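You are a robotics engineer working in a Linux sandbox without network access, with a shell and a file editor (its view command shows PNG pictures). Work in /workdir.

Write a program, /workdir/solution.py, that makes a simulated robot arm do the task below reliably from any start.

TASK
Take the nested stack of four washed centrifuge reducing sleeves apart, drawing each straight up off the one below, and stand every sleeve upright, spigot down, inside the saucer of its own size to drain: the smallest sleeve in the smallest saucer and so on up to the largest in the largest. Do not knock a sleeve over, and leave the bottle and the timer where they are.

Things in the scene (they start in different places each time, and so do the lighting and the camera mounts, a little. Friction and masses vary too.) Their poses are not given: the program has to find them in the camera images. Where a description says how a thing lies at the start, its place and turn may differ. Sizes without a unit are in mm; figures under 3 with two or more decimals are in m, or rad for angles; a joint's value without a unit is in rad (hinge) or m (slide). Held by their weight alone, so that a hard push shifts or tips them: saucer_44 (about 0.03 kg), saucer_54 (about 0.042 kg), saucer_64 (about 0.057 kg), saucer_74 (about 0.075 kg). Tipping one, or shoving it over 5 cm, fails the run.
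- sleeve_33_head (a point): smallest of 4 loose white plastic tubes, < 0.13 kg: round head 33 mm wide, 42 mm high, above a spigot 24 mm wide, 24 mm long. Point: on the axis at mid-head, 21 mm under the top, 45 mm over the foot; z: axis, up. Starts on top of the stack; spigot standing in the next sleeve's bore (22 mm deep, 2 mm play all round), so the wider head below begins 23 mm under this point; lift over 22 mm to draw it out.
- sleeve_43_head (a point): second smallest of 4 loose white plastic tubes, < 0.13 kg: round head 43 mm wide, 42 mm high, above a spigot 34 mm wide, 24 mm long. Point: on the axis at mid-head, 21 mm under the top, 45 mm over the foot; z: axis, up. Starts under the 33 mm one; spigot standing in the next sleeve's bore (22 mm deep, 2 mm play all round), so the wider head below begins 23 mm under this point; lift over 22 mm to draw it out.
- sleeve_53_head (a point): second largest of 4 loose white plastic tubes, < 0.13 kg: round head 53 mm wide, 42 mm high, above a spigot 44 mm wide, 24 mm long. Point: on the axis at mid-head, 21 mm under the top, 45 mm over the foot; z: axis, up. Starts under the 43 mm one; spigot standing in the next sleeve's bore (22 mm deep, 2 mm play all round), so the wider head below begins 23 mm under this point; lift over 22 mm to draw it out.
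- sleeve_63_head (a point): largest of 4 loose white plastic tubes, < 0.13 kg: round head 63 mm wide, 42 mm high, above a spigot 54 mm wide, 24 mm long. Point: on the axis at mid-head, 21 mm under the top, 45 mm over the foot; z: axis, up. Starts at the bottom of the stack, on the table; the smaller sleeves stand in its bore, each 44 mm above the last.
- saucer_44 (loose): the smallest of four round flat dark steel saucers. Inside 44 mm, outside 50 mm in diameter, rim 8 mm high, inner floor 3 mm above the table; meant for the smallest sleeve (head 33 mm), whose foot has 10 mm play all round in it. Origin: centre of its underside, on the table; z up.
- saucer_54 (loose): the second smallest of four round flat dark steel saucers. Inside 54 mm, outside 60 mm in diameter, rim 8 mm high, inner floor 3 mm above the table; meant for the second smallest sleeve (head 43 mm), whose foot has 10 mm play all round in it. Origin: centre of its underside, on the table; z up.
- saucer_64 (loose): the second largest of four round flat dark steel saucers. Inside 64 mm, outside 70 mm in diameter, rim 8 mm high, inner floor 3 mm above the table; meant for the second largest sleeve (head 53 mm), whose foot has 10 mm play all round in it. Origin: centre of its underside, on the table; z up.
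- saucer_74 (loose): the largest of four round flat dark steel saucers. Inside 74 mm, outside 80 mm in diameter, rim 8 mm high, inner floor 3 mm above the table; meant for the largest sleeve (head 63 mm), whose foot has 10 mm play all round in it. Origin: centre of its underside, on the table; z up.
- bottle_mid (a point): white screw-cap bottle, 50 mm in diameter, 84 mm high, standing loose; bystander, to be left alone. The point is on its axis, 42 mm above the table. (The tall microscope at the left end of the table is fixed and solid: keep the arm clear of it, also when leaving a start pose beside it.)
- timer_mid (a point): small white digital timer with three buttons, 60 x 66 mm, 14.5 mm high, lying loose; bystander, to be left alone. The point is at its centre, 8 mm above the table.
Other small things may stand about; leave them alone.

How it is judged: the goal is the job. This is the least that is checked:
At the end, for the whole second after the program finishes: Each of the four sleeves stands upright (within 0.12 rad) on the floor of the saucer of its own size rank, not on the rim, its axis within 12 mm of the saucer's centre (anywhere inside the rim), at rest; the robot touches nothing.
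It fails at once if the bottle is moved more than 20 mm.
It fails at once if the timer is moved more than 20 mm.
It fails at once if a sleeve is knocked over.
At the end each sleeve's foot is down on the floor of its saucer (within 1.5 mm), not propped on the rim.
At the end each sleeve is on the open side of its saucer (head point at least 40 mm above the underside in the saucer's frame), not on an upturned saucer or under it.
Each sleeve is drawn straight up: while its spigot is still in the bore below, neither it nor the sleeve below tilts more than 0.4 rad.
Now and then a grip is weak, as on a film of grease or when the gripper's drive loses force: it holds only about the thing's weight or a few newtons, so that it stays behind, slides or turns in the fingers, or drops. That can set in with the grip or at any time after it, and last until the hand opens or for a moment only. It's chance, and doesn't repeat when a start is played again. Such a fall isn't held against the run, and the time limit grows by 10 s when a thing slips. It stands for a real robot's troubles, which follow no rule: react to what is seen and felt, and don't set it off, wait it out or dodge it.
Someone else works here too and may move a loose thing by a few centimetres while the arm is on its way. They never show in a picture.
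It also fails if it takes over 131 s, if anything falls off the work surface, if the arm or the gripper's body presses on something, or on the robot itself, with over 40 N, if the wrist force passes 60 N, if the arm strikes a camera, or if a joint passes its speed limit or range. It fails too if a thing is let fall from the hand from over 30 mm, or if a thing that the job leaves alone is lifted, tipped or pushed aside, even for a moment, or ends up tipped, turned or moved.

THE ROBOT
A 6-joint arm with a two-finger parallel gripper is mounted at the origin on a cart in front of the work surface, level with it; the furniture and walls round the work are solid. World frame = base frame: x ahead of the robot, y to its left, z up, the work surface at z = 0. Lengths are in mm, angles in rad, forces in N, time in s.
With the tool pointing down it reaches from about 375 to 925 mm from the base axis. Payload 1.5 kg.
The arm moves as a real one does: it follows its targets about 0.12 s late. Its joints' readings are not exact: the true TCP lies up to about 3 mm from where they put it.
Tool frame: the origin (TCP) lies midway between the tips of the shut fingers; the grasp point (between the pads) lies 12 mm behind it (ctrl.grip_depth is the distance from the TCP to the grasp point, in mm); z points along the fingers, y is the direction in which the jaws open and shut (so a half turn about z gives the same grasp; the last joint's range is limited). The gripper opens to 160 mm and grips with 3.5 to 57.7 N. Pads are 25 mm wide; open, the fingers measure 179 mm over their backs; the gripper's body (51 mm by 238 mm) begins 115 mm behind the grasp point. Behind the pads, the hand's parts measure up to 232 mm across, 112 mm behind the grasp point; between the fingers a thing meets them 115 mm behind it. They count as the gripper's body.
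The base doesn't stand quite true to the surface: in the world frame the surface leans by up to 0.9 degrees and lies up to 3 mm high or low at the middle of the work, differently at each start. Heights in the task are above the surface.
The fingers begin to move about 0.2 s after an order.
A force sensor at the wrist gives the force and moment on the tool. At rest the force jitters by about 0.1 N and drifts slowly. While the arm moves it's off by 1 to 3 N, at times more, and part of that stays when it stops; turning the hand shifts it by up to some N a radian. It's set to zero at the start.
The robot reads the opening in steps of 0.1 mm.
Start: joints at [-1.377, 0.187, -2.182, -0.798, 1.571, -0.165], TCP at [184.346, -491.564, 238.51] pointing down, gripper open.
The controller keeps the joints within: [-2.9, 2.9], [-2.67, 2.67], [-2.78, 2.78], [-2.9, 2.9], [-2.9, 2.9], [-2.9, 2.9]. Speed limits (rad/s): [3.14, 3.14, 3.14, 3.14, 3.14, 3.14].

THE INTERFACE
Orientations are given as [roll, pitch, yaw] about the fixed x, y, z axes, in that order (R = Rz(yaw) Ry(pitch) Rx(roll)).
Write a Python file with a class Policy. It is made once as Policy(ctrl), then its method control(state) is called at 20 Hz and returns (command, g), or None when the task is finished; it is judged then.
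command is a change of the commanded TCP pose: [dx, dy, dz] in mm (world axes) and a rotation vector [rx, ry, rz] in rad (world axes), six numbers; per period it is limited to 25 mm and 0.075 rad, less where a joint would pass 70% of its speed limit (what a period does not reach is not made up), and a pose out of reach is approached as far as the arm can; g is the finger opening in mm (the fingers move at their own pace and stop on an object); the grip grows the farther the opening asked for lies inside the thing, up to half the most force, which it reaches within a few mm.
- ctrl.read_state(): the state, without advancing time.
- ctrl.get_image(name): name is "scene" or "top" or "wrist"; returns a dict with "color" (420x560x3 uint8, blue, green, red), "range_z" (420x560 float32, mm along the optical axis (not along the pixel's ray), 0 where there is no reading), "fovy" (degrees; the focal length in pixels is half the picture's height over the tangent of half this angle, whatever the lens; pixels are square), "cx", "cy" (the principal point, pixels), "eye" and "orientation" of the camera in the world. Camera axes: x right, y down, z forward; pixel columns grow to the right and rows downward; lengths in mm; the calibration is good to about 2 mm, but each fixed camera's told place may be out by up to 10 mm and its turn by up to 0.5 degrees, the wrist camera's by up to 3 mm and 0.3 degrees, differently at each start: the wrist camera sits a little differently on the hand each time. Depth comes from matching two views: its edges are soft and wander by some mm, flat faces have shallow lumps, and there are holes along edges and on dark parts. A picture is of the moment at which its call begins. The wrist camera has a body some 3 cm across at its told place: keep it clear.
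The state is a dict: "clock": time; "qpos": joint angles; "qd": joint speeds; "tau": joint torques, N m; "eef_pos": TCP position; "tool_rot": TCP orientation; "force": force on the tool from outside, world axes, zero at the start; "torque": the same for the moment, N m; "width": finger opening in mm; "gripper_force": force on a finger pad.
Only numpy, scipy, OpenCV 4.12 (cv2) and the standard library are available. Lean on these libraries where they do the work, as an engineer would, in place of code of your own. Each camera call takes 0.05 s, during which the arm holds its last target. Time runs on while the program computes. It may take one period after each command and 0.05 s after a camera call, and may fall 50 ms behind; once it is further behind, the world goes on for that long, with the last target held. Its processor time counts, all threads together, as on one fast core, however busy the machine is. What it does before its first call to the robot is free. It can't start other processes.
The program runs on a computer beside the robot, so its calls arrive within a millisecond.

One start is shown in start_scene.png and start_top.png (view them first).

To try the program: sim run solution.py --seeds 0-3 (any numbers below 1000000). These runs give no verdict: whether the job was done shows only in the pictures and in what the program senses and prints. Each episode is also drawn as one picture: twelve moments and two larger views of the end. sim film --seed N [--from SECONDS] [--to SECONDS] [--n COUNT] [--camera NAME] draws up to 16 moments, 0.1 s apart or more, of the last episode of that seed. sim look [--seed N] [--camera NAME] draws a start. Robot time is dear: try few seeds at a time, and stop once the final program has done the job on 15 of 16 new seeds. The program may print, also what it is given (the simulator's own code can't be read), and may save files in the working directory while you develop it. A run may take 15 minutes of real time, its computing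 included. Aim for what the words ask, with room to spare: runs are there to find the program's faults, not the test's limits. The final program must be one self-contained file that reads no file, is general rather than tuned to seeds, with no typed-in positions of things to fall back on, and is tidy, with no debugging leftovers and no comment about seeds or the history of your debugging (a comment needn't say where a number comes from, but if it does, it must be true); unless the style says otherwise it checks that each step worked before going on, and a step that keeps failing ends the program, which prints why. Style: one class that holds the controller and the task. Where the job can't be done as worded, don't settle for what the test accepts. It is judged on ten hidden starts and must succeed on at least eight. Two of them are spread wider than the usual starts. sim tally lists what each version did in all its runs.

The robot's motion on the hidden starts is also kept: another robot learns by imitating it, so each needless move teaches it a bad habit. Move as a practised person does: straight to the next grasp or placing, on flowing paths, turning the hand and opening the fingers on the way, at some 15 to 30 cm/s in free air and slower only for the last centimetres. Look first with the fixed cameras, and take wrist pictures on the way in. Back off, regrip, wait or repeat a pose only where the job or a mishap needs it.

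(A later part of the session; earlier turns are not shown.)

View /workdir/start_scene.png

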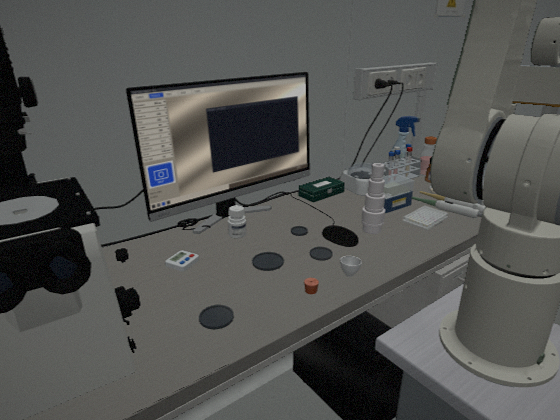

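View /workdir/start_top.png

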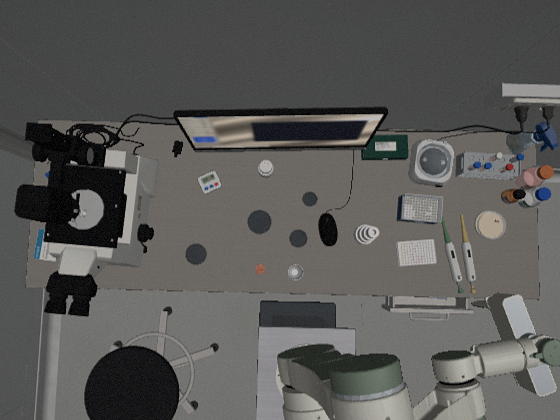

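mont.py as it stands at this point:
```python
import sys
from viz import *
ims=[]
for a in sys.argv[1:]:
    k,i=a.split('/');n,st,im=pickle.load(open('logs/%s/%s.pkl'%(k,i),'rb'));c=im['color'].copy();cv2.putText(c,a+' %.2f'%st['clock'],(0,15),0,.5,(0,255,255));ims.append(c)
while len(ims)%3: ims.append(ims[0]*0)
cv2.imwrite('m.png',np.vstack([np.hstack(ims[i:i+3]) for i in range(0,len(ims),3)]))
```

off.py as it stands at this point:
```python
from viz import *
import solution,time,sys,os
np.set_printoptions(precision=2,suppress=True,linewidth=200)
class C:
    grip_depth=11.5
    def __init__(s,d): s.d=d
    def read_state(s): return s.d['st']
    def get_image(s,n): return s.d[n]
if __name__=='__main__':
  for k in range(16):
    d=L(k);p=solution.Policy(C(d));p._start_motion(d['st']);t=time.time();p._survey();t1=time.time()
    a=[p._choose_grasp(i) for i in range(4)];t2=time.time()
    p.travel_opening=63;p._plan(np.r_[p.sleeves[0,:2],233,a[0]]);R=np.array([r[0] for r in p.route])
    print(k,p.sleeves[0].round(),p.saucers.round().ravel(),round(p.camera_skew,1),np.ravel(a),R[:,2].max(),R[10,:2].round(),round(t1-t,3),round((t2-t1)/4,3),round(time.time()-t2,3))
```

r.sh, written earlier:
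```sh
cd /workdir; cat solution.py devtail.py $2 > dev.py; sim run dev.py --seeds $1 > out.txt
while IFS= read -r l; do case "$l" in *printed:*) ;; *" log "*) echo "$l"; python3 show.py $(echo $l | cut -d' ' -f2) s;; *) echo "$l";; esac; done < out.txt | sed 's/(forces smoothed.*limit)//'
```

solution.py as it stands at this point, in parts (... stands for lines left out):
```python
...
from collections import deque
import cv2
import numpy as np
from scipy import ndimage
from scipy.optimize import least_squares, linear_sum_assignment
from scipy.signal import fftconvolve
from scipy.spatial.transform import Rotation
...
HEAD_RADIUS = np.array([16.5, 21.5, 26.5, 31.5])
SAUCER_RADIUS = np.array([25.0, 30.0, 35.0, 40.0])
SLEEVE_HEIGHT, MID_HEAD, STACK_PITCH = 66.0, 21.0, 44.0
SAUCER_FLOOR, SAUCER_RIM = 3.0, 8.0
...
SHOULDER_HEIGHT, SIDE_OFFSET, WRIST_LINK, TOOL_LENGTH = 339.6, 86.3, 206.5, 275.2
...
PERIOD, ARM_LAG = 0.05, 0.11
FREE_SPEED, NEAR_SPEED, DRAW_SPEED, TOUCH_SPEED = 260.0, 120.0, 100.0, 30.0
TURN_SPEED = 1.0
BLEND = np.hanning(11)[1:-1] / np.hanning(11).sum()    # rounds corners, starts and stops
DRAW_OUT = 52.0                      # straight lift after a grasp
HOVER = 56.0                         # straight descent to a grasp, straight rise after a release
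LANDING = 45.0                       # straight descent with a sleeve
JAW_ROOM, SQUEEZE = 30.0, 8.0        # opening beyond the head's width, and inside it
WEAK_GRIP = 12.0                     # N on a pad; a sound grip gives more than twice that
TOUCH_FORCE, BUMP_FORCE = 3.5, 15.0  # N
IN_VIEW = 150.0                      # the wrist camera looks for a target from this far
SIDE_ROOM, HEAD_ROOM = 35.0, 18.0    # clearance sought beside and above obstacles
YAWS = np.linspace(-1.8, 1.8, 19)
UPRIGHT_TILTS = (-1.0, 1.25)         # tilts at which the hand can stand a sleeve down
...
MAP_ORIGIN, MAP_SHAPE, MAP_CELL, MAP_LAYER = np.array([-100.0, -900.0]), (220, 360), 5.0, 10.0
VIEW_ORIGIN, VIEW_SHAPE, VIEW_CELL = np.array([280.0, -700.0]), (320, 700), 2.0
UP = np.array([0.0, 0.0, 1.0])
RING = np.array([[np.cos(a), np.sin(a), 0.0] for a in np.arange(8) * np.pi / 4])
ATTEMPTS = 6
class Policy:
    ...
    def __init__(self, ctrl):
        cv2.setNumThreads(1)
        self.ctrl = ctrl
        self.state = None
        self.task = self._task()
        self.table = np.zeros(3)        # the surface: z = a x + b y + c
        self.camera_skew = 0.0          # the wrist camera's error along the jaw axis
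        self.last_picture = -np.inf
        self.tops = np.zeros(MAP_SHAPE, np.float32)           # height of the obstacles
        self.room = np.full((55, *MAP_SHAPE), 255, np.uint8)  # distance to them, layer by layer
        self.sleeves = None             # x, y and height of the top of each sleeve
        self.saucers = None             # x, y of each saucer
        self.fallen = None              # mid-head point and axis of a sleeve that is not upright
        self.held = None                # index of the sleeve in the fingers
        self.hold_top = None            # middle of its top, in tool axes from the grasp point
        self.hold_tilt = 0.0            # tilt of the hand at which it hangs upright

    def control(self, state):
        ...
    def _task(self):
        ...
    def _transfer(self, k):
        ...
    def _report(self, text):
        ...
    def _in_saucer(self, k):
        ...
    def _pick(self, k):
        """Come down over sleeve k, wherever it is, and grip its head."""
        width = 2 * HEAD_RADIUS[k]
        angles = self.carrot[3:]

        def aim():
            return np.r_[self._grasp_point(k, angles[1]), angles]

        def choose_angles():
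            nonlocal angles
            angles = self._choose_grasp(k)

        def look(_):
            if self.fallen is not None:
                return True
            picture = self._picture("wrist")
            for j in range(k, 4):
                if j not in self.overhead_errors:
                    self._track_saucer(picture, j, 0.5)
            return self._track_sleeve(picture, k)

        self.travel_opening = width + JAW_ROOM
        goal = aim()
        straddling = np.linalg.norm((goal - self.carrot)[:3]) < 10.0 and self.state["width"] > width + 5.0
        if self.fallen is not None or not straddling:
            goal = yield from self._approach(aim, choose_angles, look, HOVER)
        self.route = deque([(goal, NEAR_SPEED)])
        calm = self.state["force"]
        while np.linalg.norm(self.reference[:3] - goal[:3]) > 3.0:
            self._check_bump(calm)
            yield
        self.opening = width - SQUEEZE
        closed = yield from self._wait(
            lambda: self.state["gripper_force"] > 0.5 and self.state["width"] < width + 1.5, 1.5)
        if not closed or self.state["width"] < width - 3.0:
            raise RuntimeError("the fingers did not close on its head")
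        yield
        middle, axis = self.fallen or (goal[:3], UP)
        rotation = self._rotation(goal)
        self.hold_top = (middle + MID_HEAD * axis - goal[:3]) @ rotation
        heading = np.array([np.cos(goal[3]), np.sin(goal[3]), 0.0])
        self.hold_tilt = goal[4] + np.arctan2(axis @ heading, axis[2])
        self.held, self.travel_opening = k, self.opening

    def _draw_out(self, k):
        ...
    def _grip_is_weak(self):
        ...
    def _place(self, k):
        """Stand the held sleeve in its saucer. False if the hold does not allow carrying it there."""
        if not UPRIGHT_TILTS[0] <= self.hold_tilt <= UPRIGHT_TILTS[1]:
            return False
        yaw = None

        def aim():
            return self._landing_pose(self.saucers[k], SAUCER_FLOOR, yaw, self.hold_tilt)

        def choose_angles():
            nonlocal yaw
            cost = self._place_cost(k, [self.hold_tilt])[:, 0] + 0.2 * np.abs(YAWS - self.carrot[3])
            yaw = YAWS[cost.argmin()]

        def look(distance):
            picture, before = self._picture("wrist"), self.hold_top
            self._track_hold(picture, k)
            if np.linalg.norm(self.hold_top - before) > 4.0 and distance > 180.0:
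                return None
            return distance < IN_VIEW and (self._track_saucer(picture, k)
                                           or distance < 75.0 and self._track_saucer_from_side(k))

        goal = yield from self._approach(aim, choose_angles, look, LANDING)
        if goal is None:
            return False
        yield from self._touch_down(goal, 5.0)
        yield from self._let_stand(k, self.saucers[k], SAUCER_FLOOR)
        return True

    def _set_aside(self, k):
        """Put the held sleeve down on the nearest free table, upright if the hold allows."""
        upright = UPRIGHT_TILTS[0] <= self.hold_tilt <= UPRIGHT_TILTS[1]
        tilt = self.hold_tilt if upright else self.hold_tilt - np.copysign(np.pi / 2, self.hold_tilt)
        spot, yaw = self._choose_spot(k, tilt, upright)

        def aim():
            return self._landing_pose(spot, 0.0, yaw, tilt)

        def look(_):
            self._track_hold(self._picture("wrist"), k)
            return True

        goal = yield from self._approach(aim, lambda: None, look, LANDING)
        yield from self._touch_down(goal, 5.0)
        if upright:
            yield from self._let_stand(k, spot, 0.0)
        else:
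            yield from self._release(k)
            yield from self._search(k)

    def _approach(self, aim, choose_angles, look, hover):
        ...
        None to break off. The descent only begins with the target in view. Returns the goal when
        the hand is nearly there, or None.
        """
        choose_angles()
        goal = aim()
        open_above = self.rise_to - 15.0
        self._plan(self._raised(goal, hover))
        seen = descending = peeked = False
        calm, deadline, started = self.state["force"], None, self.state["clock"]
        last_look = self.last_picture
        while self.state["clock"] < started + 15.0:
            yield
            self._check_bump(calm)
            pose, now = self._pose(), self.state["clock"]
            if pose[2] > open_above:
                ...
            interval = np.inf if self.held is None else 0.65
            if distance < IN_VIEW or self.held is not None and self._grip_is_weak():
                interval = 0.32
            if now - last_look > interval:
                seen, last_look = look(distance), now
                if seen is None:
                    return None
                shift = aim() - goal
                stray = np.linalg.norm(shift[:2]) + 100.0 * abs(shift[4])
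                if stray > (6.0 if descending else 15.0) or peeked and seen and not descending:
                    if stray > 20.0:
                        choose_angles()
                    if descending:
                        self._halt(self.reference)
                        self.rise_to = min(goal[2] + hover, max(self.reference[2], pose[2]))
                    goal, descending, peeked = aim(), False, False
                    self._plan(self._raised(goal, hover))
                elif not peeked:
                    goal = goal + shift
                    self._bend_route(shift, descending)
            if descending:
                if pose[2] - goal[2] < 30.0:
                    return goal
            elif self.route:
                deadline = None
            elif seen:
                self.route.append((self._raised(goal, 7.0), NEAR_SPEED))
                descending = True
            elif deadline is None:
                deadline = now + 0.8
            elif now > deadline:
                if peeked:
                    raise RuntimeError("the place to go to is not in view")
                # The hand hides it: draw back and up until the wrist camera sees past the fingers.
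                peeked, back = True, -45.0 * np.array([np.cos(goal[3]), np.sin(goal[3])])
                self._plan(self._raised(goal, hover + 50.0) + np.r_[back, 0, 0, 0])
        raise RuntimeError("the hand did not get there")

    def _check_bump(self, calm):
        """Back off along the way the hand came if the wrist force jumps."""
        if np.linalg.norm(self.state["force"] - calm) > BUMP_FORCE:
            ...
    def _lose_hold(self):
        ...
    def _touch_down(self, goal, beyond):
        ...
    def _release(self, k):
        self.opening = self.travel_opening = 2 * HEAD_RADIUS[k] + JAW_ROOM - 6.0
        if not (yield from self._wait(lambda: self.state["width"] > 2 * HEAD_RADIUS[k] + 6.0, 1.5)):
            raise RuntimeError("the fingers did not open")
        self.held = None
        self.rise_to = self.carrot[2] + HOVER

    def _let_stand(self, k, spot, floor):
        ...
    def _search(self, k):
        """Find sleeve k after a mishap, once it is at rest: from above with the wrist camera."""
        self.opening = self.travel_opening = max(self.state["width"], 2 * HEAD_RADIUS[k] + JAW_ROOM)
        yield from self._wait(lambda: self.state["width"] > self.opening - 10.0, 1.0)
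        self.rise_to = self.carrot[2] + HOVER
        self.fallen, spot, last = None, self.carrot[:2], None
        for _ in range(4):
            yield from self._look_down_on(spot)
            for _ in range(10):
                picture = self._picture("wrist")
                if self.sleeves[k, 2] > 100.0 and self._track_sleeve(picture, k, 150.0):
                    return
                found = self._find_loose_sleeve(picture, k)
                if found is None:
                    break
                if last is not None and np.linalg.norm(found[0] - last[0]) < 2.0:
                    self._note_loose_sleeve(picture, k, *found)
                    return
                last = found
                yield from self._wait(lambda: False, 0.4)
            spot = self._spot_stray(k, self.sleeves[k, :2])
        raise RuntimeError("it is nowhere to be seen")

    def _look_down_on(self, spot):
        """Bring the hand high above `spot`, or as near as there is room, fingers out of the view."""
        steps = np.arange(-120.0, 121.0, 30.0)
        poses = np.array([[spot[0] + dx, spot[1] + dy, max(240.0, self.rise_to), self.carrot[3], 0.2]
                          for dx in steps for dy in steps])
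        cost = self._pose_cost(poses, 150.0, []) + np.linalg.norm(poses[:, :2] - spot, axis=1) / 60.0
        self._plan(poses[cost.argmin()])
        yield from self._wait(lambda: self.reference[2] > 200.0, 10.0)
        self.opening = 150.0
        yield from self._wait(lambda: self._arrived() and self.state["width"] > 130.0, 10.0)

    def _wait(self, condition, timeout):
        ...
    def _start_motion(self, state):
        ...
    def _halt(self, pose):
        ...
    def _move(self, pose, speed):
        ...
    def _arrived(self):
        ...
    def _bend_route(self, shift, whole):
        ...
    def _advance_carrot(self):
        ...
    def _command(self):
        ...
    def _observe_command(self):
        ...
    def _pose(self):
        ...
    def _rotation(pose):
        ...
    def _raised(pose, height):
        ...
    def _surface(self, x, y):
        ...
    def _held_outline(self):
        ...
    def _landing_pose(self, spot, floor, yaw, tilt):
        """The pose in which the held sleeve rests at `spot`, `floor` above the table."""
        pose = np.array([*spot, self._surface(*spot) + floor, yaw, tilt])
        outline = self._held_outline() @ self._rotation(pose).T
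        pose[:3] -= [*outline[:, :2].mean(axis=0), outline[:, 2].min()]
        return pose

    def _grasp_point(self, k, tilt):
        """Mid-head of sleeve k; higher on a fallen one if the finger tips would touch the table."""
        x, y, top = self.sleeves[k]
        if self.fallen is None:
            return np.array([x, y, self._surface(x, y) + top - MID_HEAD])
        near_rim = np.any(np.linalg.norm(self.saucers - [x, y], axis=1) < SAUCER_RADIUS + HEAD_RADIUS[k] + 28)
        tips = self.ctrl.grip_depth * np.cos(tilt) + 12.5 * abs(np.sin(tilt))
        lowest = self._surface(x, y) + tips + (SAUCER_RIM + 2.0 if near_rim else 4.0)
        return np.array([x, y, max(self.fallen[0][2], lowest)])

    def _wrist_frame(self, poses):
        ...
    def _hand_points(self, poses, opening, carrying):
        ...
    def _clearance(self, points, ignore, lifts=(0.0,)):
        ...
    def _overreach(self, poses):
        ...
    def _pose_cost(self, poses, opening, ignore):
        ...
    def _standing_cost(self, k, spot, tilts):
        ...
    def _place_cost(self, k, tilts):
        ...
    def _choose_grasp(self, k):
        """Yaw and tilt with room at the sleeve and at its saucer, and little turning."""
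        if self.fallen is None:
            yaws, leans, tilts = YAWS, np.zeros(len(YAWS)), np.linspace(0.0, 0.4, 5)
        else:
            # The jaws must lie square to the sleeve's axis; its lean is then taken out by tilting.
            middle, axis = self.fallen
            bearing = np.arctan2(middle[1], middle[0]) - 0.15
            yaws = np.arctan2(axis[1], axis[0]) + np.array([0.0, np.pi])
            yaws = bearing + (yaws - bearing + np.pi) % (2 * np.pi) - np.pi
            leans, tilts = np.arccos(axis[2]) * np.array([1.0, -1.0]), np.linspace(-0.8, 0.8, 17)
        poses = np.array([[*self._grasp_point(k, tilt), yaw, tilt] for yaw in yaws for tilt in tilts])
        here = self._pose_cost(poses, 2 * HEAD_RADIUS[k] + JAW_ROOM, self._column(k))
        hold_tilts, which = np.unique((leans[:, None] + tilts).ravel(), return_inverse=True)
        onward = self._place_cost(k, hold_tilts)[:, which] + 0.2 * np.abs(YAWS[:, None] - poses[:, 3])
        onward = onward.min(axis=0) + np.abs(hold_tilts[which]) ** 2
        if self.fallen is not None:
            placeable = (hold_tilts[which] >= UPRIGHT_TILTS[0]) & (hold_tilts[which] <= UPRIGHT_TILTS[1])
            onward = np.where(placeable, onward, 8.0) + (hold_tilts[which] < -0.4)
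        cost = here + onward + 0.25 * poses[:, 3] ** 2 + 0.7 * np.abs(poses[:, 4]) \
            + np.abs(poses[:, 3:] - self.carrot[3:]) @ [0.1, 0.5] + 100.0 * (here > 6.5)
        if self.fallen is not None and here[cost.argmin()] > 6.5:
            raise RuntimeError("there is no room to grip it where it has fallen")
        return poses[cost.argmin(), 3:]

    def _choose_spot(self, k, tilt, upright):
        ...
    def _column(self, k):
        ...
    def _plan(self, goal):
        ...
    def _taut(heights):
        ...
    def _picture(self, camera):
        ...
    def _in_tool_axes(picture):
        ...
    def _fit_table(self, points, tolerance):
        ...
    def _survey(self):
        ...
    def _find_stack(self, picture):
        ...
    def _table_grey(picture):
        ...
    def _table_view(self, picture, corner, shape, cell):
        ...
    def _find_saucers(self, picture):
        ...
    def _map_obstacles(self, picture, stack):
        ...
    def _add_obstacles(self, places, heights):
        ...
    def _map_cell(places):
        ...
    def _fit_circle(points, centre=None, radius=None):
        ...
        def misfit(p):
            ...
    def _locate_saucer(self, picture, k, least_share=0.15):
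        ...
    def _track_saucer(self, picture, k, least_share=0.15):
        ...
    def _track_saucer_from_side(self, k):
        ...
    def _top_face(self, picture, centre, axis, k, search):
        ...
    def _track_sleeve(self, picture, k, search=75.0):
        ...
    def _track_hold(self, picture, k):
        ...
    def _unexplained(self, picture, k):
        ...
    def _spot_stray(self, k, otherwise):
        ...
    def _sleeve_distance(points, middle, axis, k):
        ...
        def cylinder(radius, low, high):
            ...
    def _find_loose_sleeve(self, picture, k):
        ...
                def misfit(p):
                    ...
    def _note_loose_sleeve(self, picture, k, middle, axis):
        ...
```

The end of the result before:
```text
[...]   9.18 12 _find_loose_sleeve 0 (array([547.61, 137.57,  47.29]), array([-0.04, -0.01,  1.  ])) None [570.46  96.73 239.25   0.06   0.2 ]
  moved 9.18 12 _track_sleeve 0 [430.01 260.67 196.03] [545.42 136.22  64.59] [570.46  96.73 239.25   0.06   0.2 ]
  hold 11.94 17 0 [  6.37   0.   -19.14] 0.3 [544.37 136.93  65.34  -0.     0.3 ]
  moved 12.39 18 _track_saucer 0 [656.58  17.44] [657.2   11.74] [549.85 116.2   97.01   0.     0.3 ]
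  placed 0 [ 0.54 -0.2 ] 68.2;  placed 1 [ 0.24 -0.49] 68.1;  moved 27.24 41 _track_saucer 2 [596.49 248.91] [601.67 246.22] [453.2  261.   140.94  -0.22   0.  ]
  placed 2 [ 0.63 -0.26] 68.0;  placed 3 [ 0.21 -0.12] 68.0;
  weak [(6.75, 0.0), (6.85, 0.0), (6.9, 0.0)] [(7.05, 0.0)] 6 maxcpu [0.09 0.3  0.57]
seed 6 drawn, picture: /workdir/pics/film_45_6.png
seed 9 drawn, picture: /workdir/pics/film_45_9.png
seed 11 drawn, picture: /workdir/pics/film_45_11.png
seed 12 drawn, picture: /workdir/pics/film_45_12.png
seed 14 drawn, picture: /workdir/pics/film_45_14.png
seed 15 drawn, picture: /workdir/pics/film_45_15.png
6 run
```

```bash
cd /workdir; python3 mont.py 3623_1287/45 3610_1306/35 3867_1288/{46,50,54,55}; ls logs/3867_1288 | wc -l;  python3 show.py 3867_1288 e 30 35 | grep -v hold
cat > room.py <<'E'
from off import *
from solution import *
key,i,k=sys.argv[1],int(sys.argv[2]),int(sys.argv[3])
def P(i): return pickle.load(open('logs/%s/%s.pkl'%(key,i),'rb'))
log,ev,_=pickle.load(open('logs/%s.pkl'%key,'rb'))
st=P(0)[1];d={'st':st,'top':P(0)[2],'scene':P(1)[2],'wrist':P(2)[2]};p=solution.Policy(C(d));p._start_motion(st);p._survey()
for t,j,n,kk,r,x,po in ev:
    if j>=i: break
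    if n=='_track_sleeve' and r:
        if x[2]>100 or kk==3 and x[2]<67: p.sleeves[kk:,:2]=x[:2]
        p.sleeves[kk]=x
    if n=='_track_saucer' and r:
        _,d['st'],d['wrist']=P(j);p._track_saucer(p._picture('wrist'),kk)
_,d['st'],d['wrist']=P(i);pic=p._picture('wrist');f=p._find_loose_sleeve(pic,k);p._note_loose_sleeve(pic,k,*f);print(f,p.sleeves,p.map_shift)
a=f[1]
for yaw in np.arctan2(a[1],a[0])+np.array([0,np.pi]):
  for tilt in np.linspace(-.8,.8,9):
    po=np.array([[*p._grasp_point(k,tilt),yaw,tilt]]);pts=p._hand_points(po,2*HEAD_RADIUS[k]+30,False)
    r=p._clearance(pts.transpose(1,0,2),p._column(k),(0.,56.)).min(1)
    print(round(yaw,2),round(tilt,1),r.min().round(),r.argmin(),pts[0,r.argmin()].round(),p._overreach(po).round(),p._overreach(p._raised(po,56)).round())
try: print(p._choose_grasp(k))
except RuntimeError as e: print(e)
E
python3 room.py 3623_1287 45 3; python3 room.py 3610_1306 35 2
```

View /workdir/m.png

```text
58
30.96 48 track_saucer 3 False [470.49 216.27] [464.79 217.48  79.53  -0.73   0.57]
30.96 49 track_saucer_from_side 3 True [478.79 199.52] [464.79 217.48  79.53  -0.73   0.57]
31.31 50 track_saucer 3 False [478.79 199.52] [464.09 216.11  84.41  -0.72   0.38]
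31.31 51 track_saucer_from_side 3 True [478.79 199.52] [464.09 216.11  84.41  -0.72   0.38]
31.66 52 track_saucer 3 False [478.79 199.52] [465.22 212.54  85.3   -0.69   0.13]
31.66 53 track_saucer_from_side 3 True [478.79 199.52] [465.22 212.54  85.3   -0.69   0.13]
32.01 54 track_saucer 3 True [477.87 198.19] [467.2  208.62  86.1   -0.67  -0.12]
32.36 55 track_saucer 3 True [477.52 198.61] [471.79 204.    88.5   -0.63  -0.42]
32.71 56 track_saucer 3 True [477.65 198.84] [476.02 198.88  88.97  -0.61  -0.7 ]
34.06 57 track_sleeve 3 True [483.95 196.38  68.06] [479.27 199.21  45.33  -0.6   -0.79]
(array([507.84,  48.45,  31.02]), array([-0.89, -0.43,  0.18])) [[398.94 337.74  68.71]
 [476.88  81.43  68.58]
 [675.8  -78.76  68.55]
 [507.84  48.45  69.  ]] [11.35  2.35]
-2.69 -0.8 -8.0 9 [487.  90.  13.] [5.] [0.]
-2.69 -0.6 -11.0 9 [484.  89.  14.] [0.] [0.]
-2.69 -0.4 -15.0 9 [481.  87.  15.] [0.] [0.]
-2.69 -0.2 -17.0 9 [478.  86.  17.] [0.] [0.]
-2.69 0.0 -18.0 9 [476.  85.  19.] [0.] [0.]
-2.69 0.2 -18.0 9 [474.  84.  22.] [0.] [0.]
-2.69 0.4 -17.0 9 [473.  83.  25.] [0.] [0.]
-2.69 0.6 -16.0 9 [472.  83.  28.] [9.] [9.]
-2.69 0.8 -16.0 9 [472.  83.  32.] [23.] [23.]
0.45 -0.8 -16.0 0 [472.  83.  32.] [0.] [0.]
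0.45 -0.6 -16.0 0 [472.  83.  28.] [0.] [0.]
0.45 -0.4 -17.0 0 [473.  83.  25.] [0.] [0.]
0.45 -0.2 -18.0 0 [474.  84.  22.] [0.] [0.]
0.45 0.0 -18.0 0 [476.  85.  19.] [0.] [0.]
0.45 0.2 -17.0 0 [478.  86.  17.] [0.] [0.]
0.45 0.4 -15.0 0 [481.  87.  15.] [0.] [0.]
0.45 0.6 -11.0 0 [484.  89.  14.] [0.] [0.]
0.45 0.8 -8.0 0 [487.  90.  13.] [5.] [0.]
there is no room to grip it where it has fallen
(array([582.66,  66.29,  26.32]), array([ 0.72, -0.69,  0.01])) [[ 521.36   40.43   68.85]
 [ 501.61 -144.97   68.67]
 [ 582.66   66.29   69.  ]
 [ 419.81  156.85   66.  ]] [ 0.29 -6.9 ]
-0.76 -0.8 -4.0 4 [534.  41.  27.] [0.] [0.]
-0.76 -0.6 -3.0 4 [534.  41.  24.] [0.] [0.]
-0.76 -0.4 -3.0 4 [535.  41.  20.] [0.] [0.]
-0.76 -0.2 -2.0 4 [536.  40.  17.] [0.] [0.]
-0.76 0.0 -2.0 5 [534.  34.  76.] [0.] [0.]
-0.76 0.2 -11.0 5 [527.  41.  73.] [0.] [0.]
-0.76 0.4 -10.0 5 [521.  47.  67.] [0.] [0.]
-0.76 0.6 -6.0 11 [531.  38.  75.] [0.] [0.]
-0.76 0.8 -12.0 11 [524.  44.  70.] [0.] [0.]
2.38 -0.8 -12.0 2 [524.  44.  70.] [0.] [0.]
2.38 -0.6 -6.0 2 [531.  38.  75.] [0.] [0.]
2.38 -0.4 -10.0 8 [521.  47.  67.] [0.] [0.]
2.38 -0.2 -11.0 8 [527.  41.  73.] [0.] [0.]
2.38 0.0 -2.0 8 [534.  34.  76.] [0.] [0.]
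2.38 0.2 -2.0 7 [536.  40.  17.] [0.] [0.]
2.38 0.4 -3.0 7 [535.  41.  20.] [0.] [0.]
2.38 0.6 -3.0 7 [534.  41.  24.] [0.] [0.]
2.38 0.8 -4.0 7 [534.  41.  27.] [0.] [0.]
there is no room to grip it where it has fallen
```

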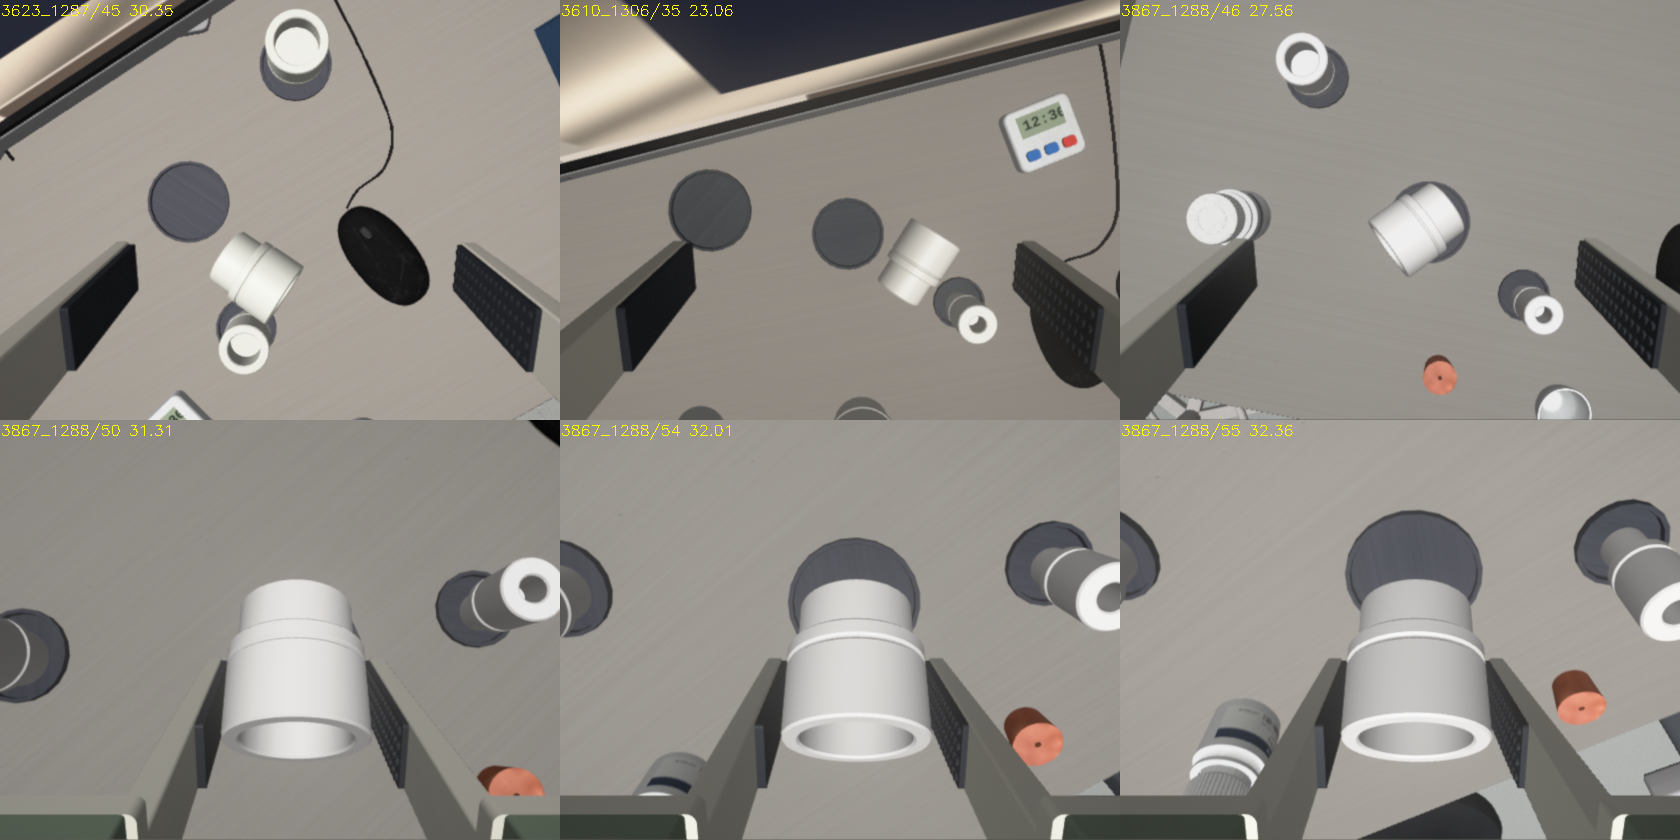

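```bash
cd /workdir; python3 - <<'E'
s=open('solution.py').read()
def rep(a,b):
    global s
    assert s.count(a)==1,a
    s=s.replace(a,b)
rep("        self.travel_opening = width + JAW_ROOM\n","        self.travel_opening = self._grasp_opening(k)\n")
rep("here = self._pose_cost(poses, 2 * HEAD_RADIUS[k] + JAW_ROOM, self._column(k))","here = self._pose_cost(poses, self._grasp_opening(k), self._column(k))")
rep('''    def _grasp_point(''','''    def _grasp_opening(self, k):
        """A fallen sleeve tends to roll up against something, so the fingers come down close to it."""
        return 2 * HEAD_RADIUS[k] + (JAW_ROOM if self.fallen is None else JAW_ROOM / 2)

    def _grasp_point(''')
rep("np.linspace(0.0, 0.4, 5)","np.linspace(0.0, 0.6, 7)")
rep('''        self.rise_to = self.carrot[2] + HOVER
        self.fallen, spot''','''        self.rise_to = min(self.carrot[2] + HOVER, SEARCH_HEIGHT)
        self.fallen, spot''')
rep("max(240.0, self.rise_to), self.carrot[3], 0.2]","SEARCH_HEIGHT, self.carrot[3], 0.2]")
rep("self.reference[2] > 200.0, 10.0","self.reference[2] > SEARCH_HEIGHT - 40.0, 10.0")
rep("JAW_ROOM, SQUEEZE","SEARCH_HEIGHT = 245.0                # from here the wrist camera looks for a lost sleeve\nJAW_ROOM, SQUEEZE")
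rep('''        seen = descending = peeked = False
''','''        seen = descending = peeking = peeked = False
''')
rep('''                shift = aim() - goal
''','''                seen = seen or peeked
                shift = aim() - goal
''')
rep("or peeked and seen and not descending:","or peeking and seen:")
rep("goal, descending, peeked = aim(), False, False","goal, peeked = aim(), peeked or peeking\n                    descending = peeking = False")
rep("                elif not peeked:\n","                elif not peeking:\n")
rep("                if peeked:\n","                if peeking:\n")
rep("peeked, back = True,","peeking, back = True,")
rep('''            return distance < IN_VIEW and (self._track_saucer(picture, k)
                                           or distance < 75.0 and self._track_saucer_from_side(k))
''','''            if distance < IN_VIEW and self._track_saucer(picture, k):
                return True
            return distance < 90.0 and k not in self.missed and self._track_saucer_from_side(k)
''')
rep('''        yield from self._touch_down(goal, 5.0)
        yield from self._let_stand(k, self.saucers[k], SAUCER_FLOOR)
''','''        yield from self._touch_down(goal, 5.0)
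        if self.carrot[2] > goal[2] + 3.5 and k not in self.missed:
            self._track_hold(self._picture("wrist"), k)
            if self.carrot[2] > aim()[2] + 3.5:
                self.missed.add(k)
                self.rise_to = aim()[2] + LANDING
                raise RuntimeError("it touched down above the saucer's floor")
        yield from self._let_stand(k, self.saucers[k], SAUCER_FLOOR)
''')
rep("        self.fallen = None              #","        self.missed = set()             # saucers missed once: only the wrist camera is trusted for them\n        self.fallen = None              #")
open('solution.py','w').write(s)
E
cat > hooks.py <<'E'

_D=Policy
class Policy(_D):
    """Test rig only: sleeve 0 aimed 13 mm off by the side camera; 1 set aside; 2 side camera blind."""
    done=False;off=False
    def _track_saucer_from_side(s,k):
        if k==2: return False
        r=super()._track_saucer_from_side(k)
        if k==0 and r and not s.off: s.off=True; s.saucers[0]+=[-14,0]
        return r or k==0
    def _track_saucer(s,p,k,*a):
        if s.held==0 and k not in s.missed: return False
        if s.held==2 and p['grasp'][2]<125 and not getattr(s,'pk',0): return False
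        if s.held==2 and s.carrot[2]>135 and np.linalg.norm(p['grasp'][:2]-s.saucers[2])<60: s.pk=1
        return super()._track_saucer(p,k,*a)
    def _track_hold(s,p,k):
        super()._track_hold(p,k)
        if k==1 and not s.done and np.linalg.norm(p['grasp'][:2]-s.sleeves[1,:2])>25: s.done=True; s.hold_top=s.hold_top+[0,0,5]
E
sed -i 's/if s.off and/if s.off and/' hooks.py
python3 - <<'E'
s=open('/workdir/hooks.py').read()
s=s.replace("        if k==2: return False\n","        if k==2: return False\n        if k==0 and s.off: return True\n")
open('/workdir/hooks.py','w').write(s)
s=open('/workdir/drop.py').read()
s+='''    once=False
    def _choose_grasp(s,k):
        r=super()._choose_grasp(k)
        if s.fallen is not None and not s.once and s.pics[0][2]['eye'][0]<361: s.once=True; r=np.array([r[0],0.])
        return r
'''
open('/workdir/drop2.py','w').write(s)
E
bash r.sh 0 hooks.py | grep -v -e unseen -e from_side; bash r.sh 12,14 drop2.py | grep -v -e unseen -e from_side
```

```text
seed 0: ran (102.58 s, 0.43 s of it while the program computed)
  peaks : {'wrist_N': 19.96, 'joint_speed': 0.26}
      8.9 s: the 33 mm sleeve: it touched down above the saucer's floor
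     10.6 s: the 33 mm sleeve stands in its saucer
     17.6 s: the 43 mm sleeve stands in its saucer
     21.6 s: the 53 mm sleeve is not held firmly; gripping it again
     37.9 s: the 53 mm sleeve: the hand did not get there
     52.9 s: the 53 mm sleeve: the hand did not get there
     68.0 s: the 53 mm sleeve: the hand did not get there
     83.0 s: the 53 mm sleeve: the hand did not get there
     98.0 s: the 53 mm sleeve: the hand did not get there
    Stopped: the 53 mm sleeve is not in its saucer after 6 attempts
    log 3995_1215 skew 0.8
  grasps [array([-0.2,  0. ]), array([-0.2,  0. ]), array([-0.2,  0. ])]
  placed 0 [-1.42 -0.18] 69.0;  hold 15.90 24 1 [ -1.45   0.   -15.69] 0.0 [504.19 262.46 175.27  -0.2    0.01]
  hold 16.25 26 1 [ -1.41  -0.   -20.7 ] 0.0 [468.28 250.38 133.69  -0.2    0.01]
  98.05 249 _choose_spot 2 (array([333.16, 261.62]), np.float64(-0.19999999999999996)) None [375.85 341.7   96.3   -0.2   -0.  ]
  moved 100.00 253 _track_sleeve 2 [564.13 284.19 110.06] [333.2  261.6   65.82] [333.33 261.69  48.45  -0.2    0.  ]

  weak [(20.65, 16.1), (20.7, 5.8), (20.75, 5.1)] [(20.75, 5.1)] 3 maxcpu [0.11 0.14 0.15]
seed 0 drawn, picture: /workdir/pics/film_46_0.png
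1 run
seed 12: ran (44.27 s, 0.42 s of it while the program computed)
  peaks : {'wrist_N': 10.17, 'joint_speed': 0.46}
    test drop 0 5.45 [588.  78. 209.]
      6.0 s: the 33 mm sleeve: it has slipped out of the fingers
     11.6 s: the 33 mm sleeve cannot be placed with this hold; setting it down
     22.8 s: the 33 mm sleeve stands in its saucer
     29.4 s: the 43 mm sleeve stands in its saucer
     35.8 s: the 53 mm sleeve stands in its saucer
     42.1 s: the 63 mm sleeve stands in its saucer
    log 3600_1263 skew -0.1
  grasps [array([-0.4,  0. ]), array([1.05, 0.  ]), array([ 0.98, -0.7 ]), array([0., 0.]), array([0., 0.]), array([-0.4,  0.4])]
  hold 5.80 9 0 [-0.5  -0.    9.28] 0.0 [590.12 146.49 186.65  -0.4    0.  ]
  7.65 10 _find_loose_sleeve 0 (array([558.14, 253.21,  19.97]), array([0.52, 0.86, 0.02])) None [591.72 207.84 245.72  -0.4    0.2 ]
  8.06 11 _find_loose_sleeve 0 (array([558.78, 255.08,  20.02]), array([ 0.49,  0.87, -0.  ])) None [591.54 207.57 244.52  -0.4    0.2 ]
  hold 11.59 12 0 [21.    0.    0.02] 1.57 [558.98 255.3   39.44   1.05   0.  ]
  11.59 12 _choose_spot 0 (array([501.54, 193.61]), np.float64(1.0000000000000002)) None [558.98 255.3   39.44   1.05   0.  ]
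  15.34 15 _find_loose_sleeve 0 (array([507.15, 203.29,  19.85]), array([0.57, 0.82, 0.02])) None [507.55 203.63 243.84   1.     0.2 ]
  15.77 16 _find_loose_sleeve 0 (array([506.64, 202.66,  19.8 ]), array([0.56, 0.83, 0.02])) None [508.28 203.82 244.17   1.     0.2 ]
  hold 18.62 17 0 [ 20.75  -0.   -10.45] 0.85 [505.72 202.44  42.84   0.98  -0.7 ]
  placed 3 [0.39 0.9 ] 68.5;
  weak [(5.75, 0.0), (5.8, 0.0), (5.9, 0.0)] [(5.95, 0.0)] 4 maxcpu [0.39 0.47 0.57]
seed 14: ran (36.03 s, 0.08 s of it while the program computed)
  peaks : {'wrist_N': 8.57, 'joint_speed': 0.41}
      7.6 s: the 33 mm sleeve stands in its saucer
     14.2 s: the 43 mm sleeve stands in its saucer
    test drop 2 18.75 [514. 144. 113.]
     19.4 s: the 53 mm sleeve: it has slipped out of the fingers
     27.6 s: the 53 mm sleeve stands in its saucer
     33.9 s: the 63 mm sleeve stands in its saucer
    log 3610_1306 skew 0.6
  grasps [array([-0.2,  0. ]), array([-0.2,  0. ]), array([-0.2,  0.1]), array([-1.37,  0.5 ]), array([0. , 0.3])]
  placed 0 [-0.89  0.37] 68.8;  placed 1 [ 0.03 -0.1 ] 68.7;  21.20 33 _find_loose_sleeve 2 (array([603.82, 135.48,  49.39]), array([ 0.02, -0.12,  0.99])) None [615.06 130.65 244.36  -0.2    0.2 ]
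  21.60 34 _find_loose_sleeve 2 (array([602.84, 134.79,  49.38]), array([ 0.03, -0.14,  0.99])) None [615.24 131.09 244.17  -0.2    0.2 ]
  hold 24.78 35 2 [  9.93   0.   -17.72] 0.64 [602.96 134.79  68.79  -1.37   0.5 ]
  moved 25.83 40 _track_saucer 2 [614.55 130.45] [604.84 129.67] [609.55 133.05  99.69  -0.9    0.57]
  placed 3 [0.81 0.53] 68.7;
  weak [(19.0, 0.0), (19.05, 0.0), (19.1, 0.0)] [(19.25, 0.0)] 6 maxcpu [0.12 0.3  0.58]
seed 12 drawn, picture: /workdir/pics/film_48_12.png
seed 14 drawn, picture: /workdir/pics/film_48_14.png
2 run
```

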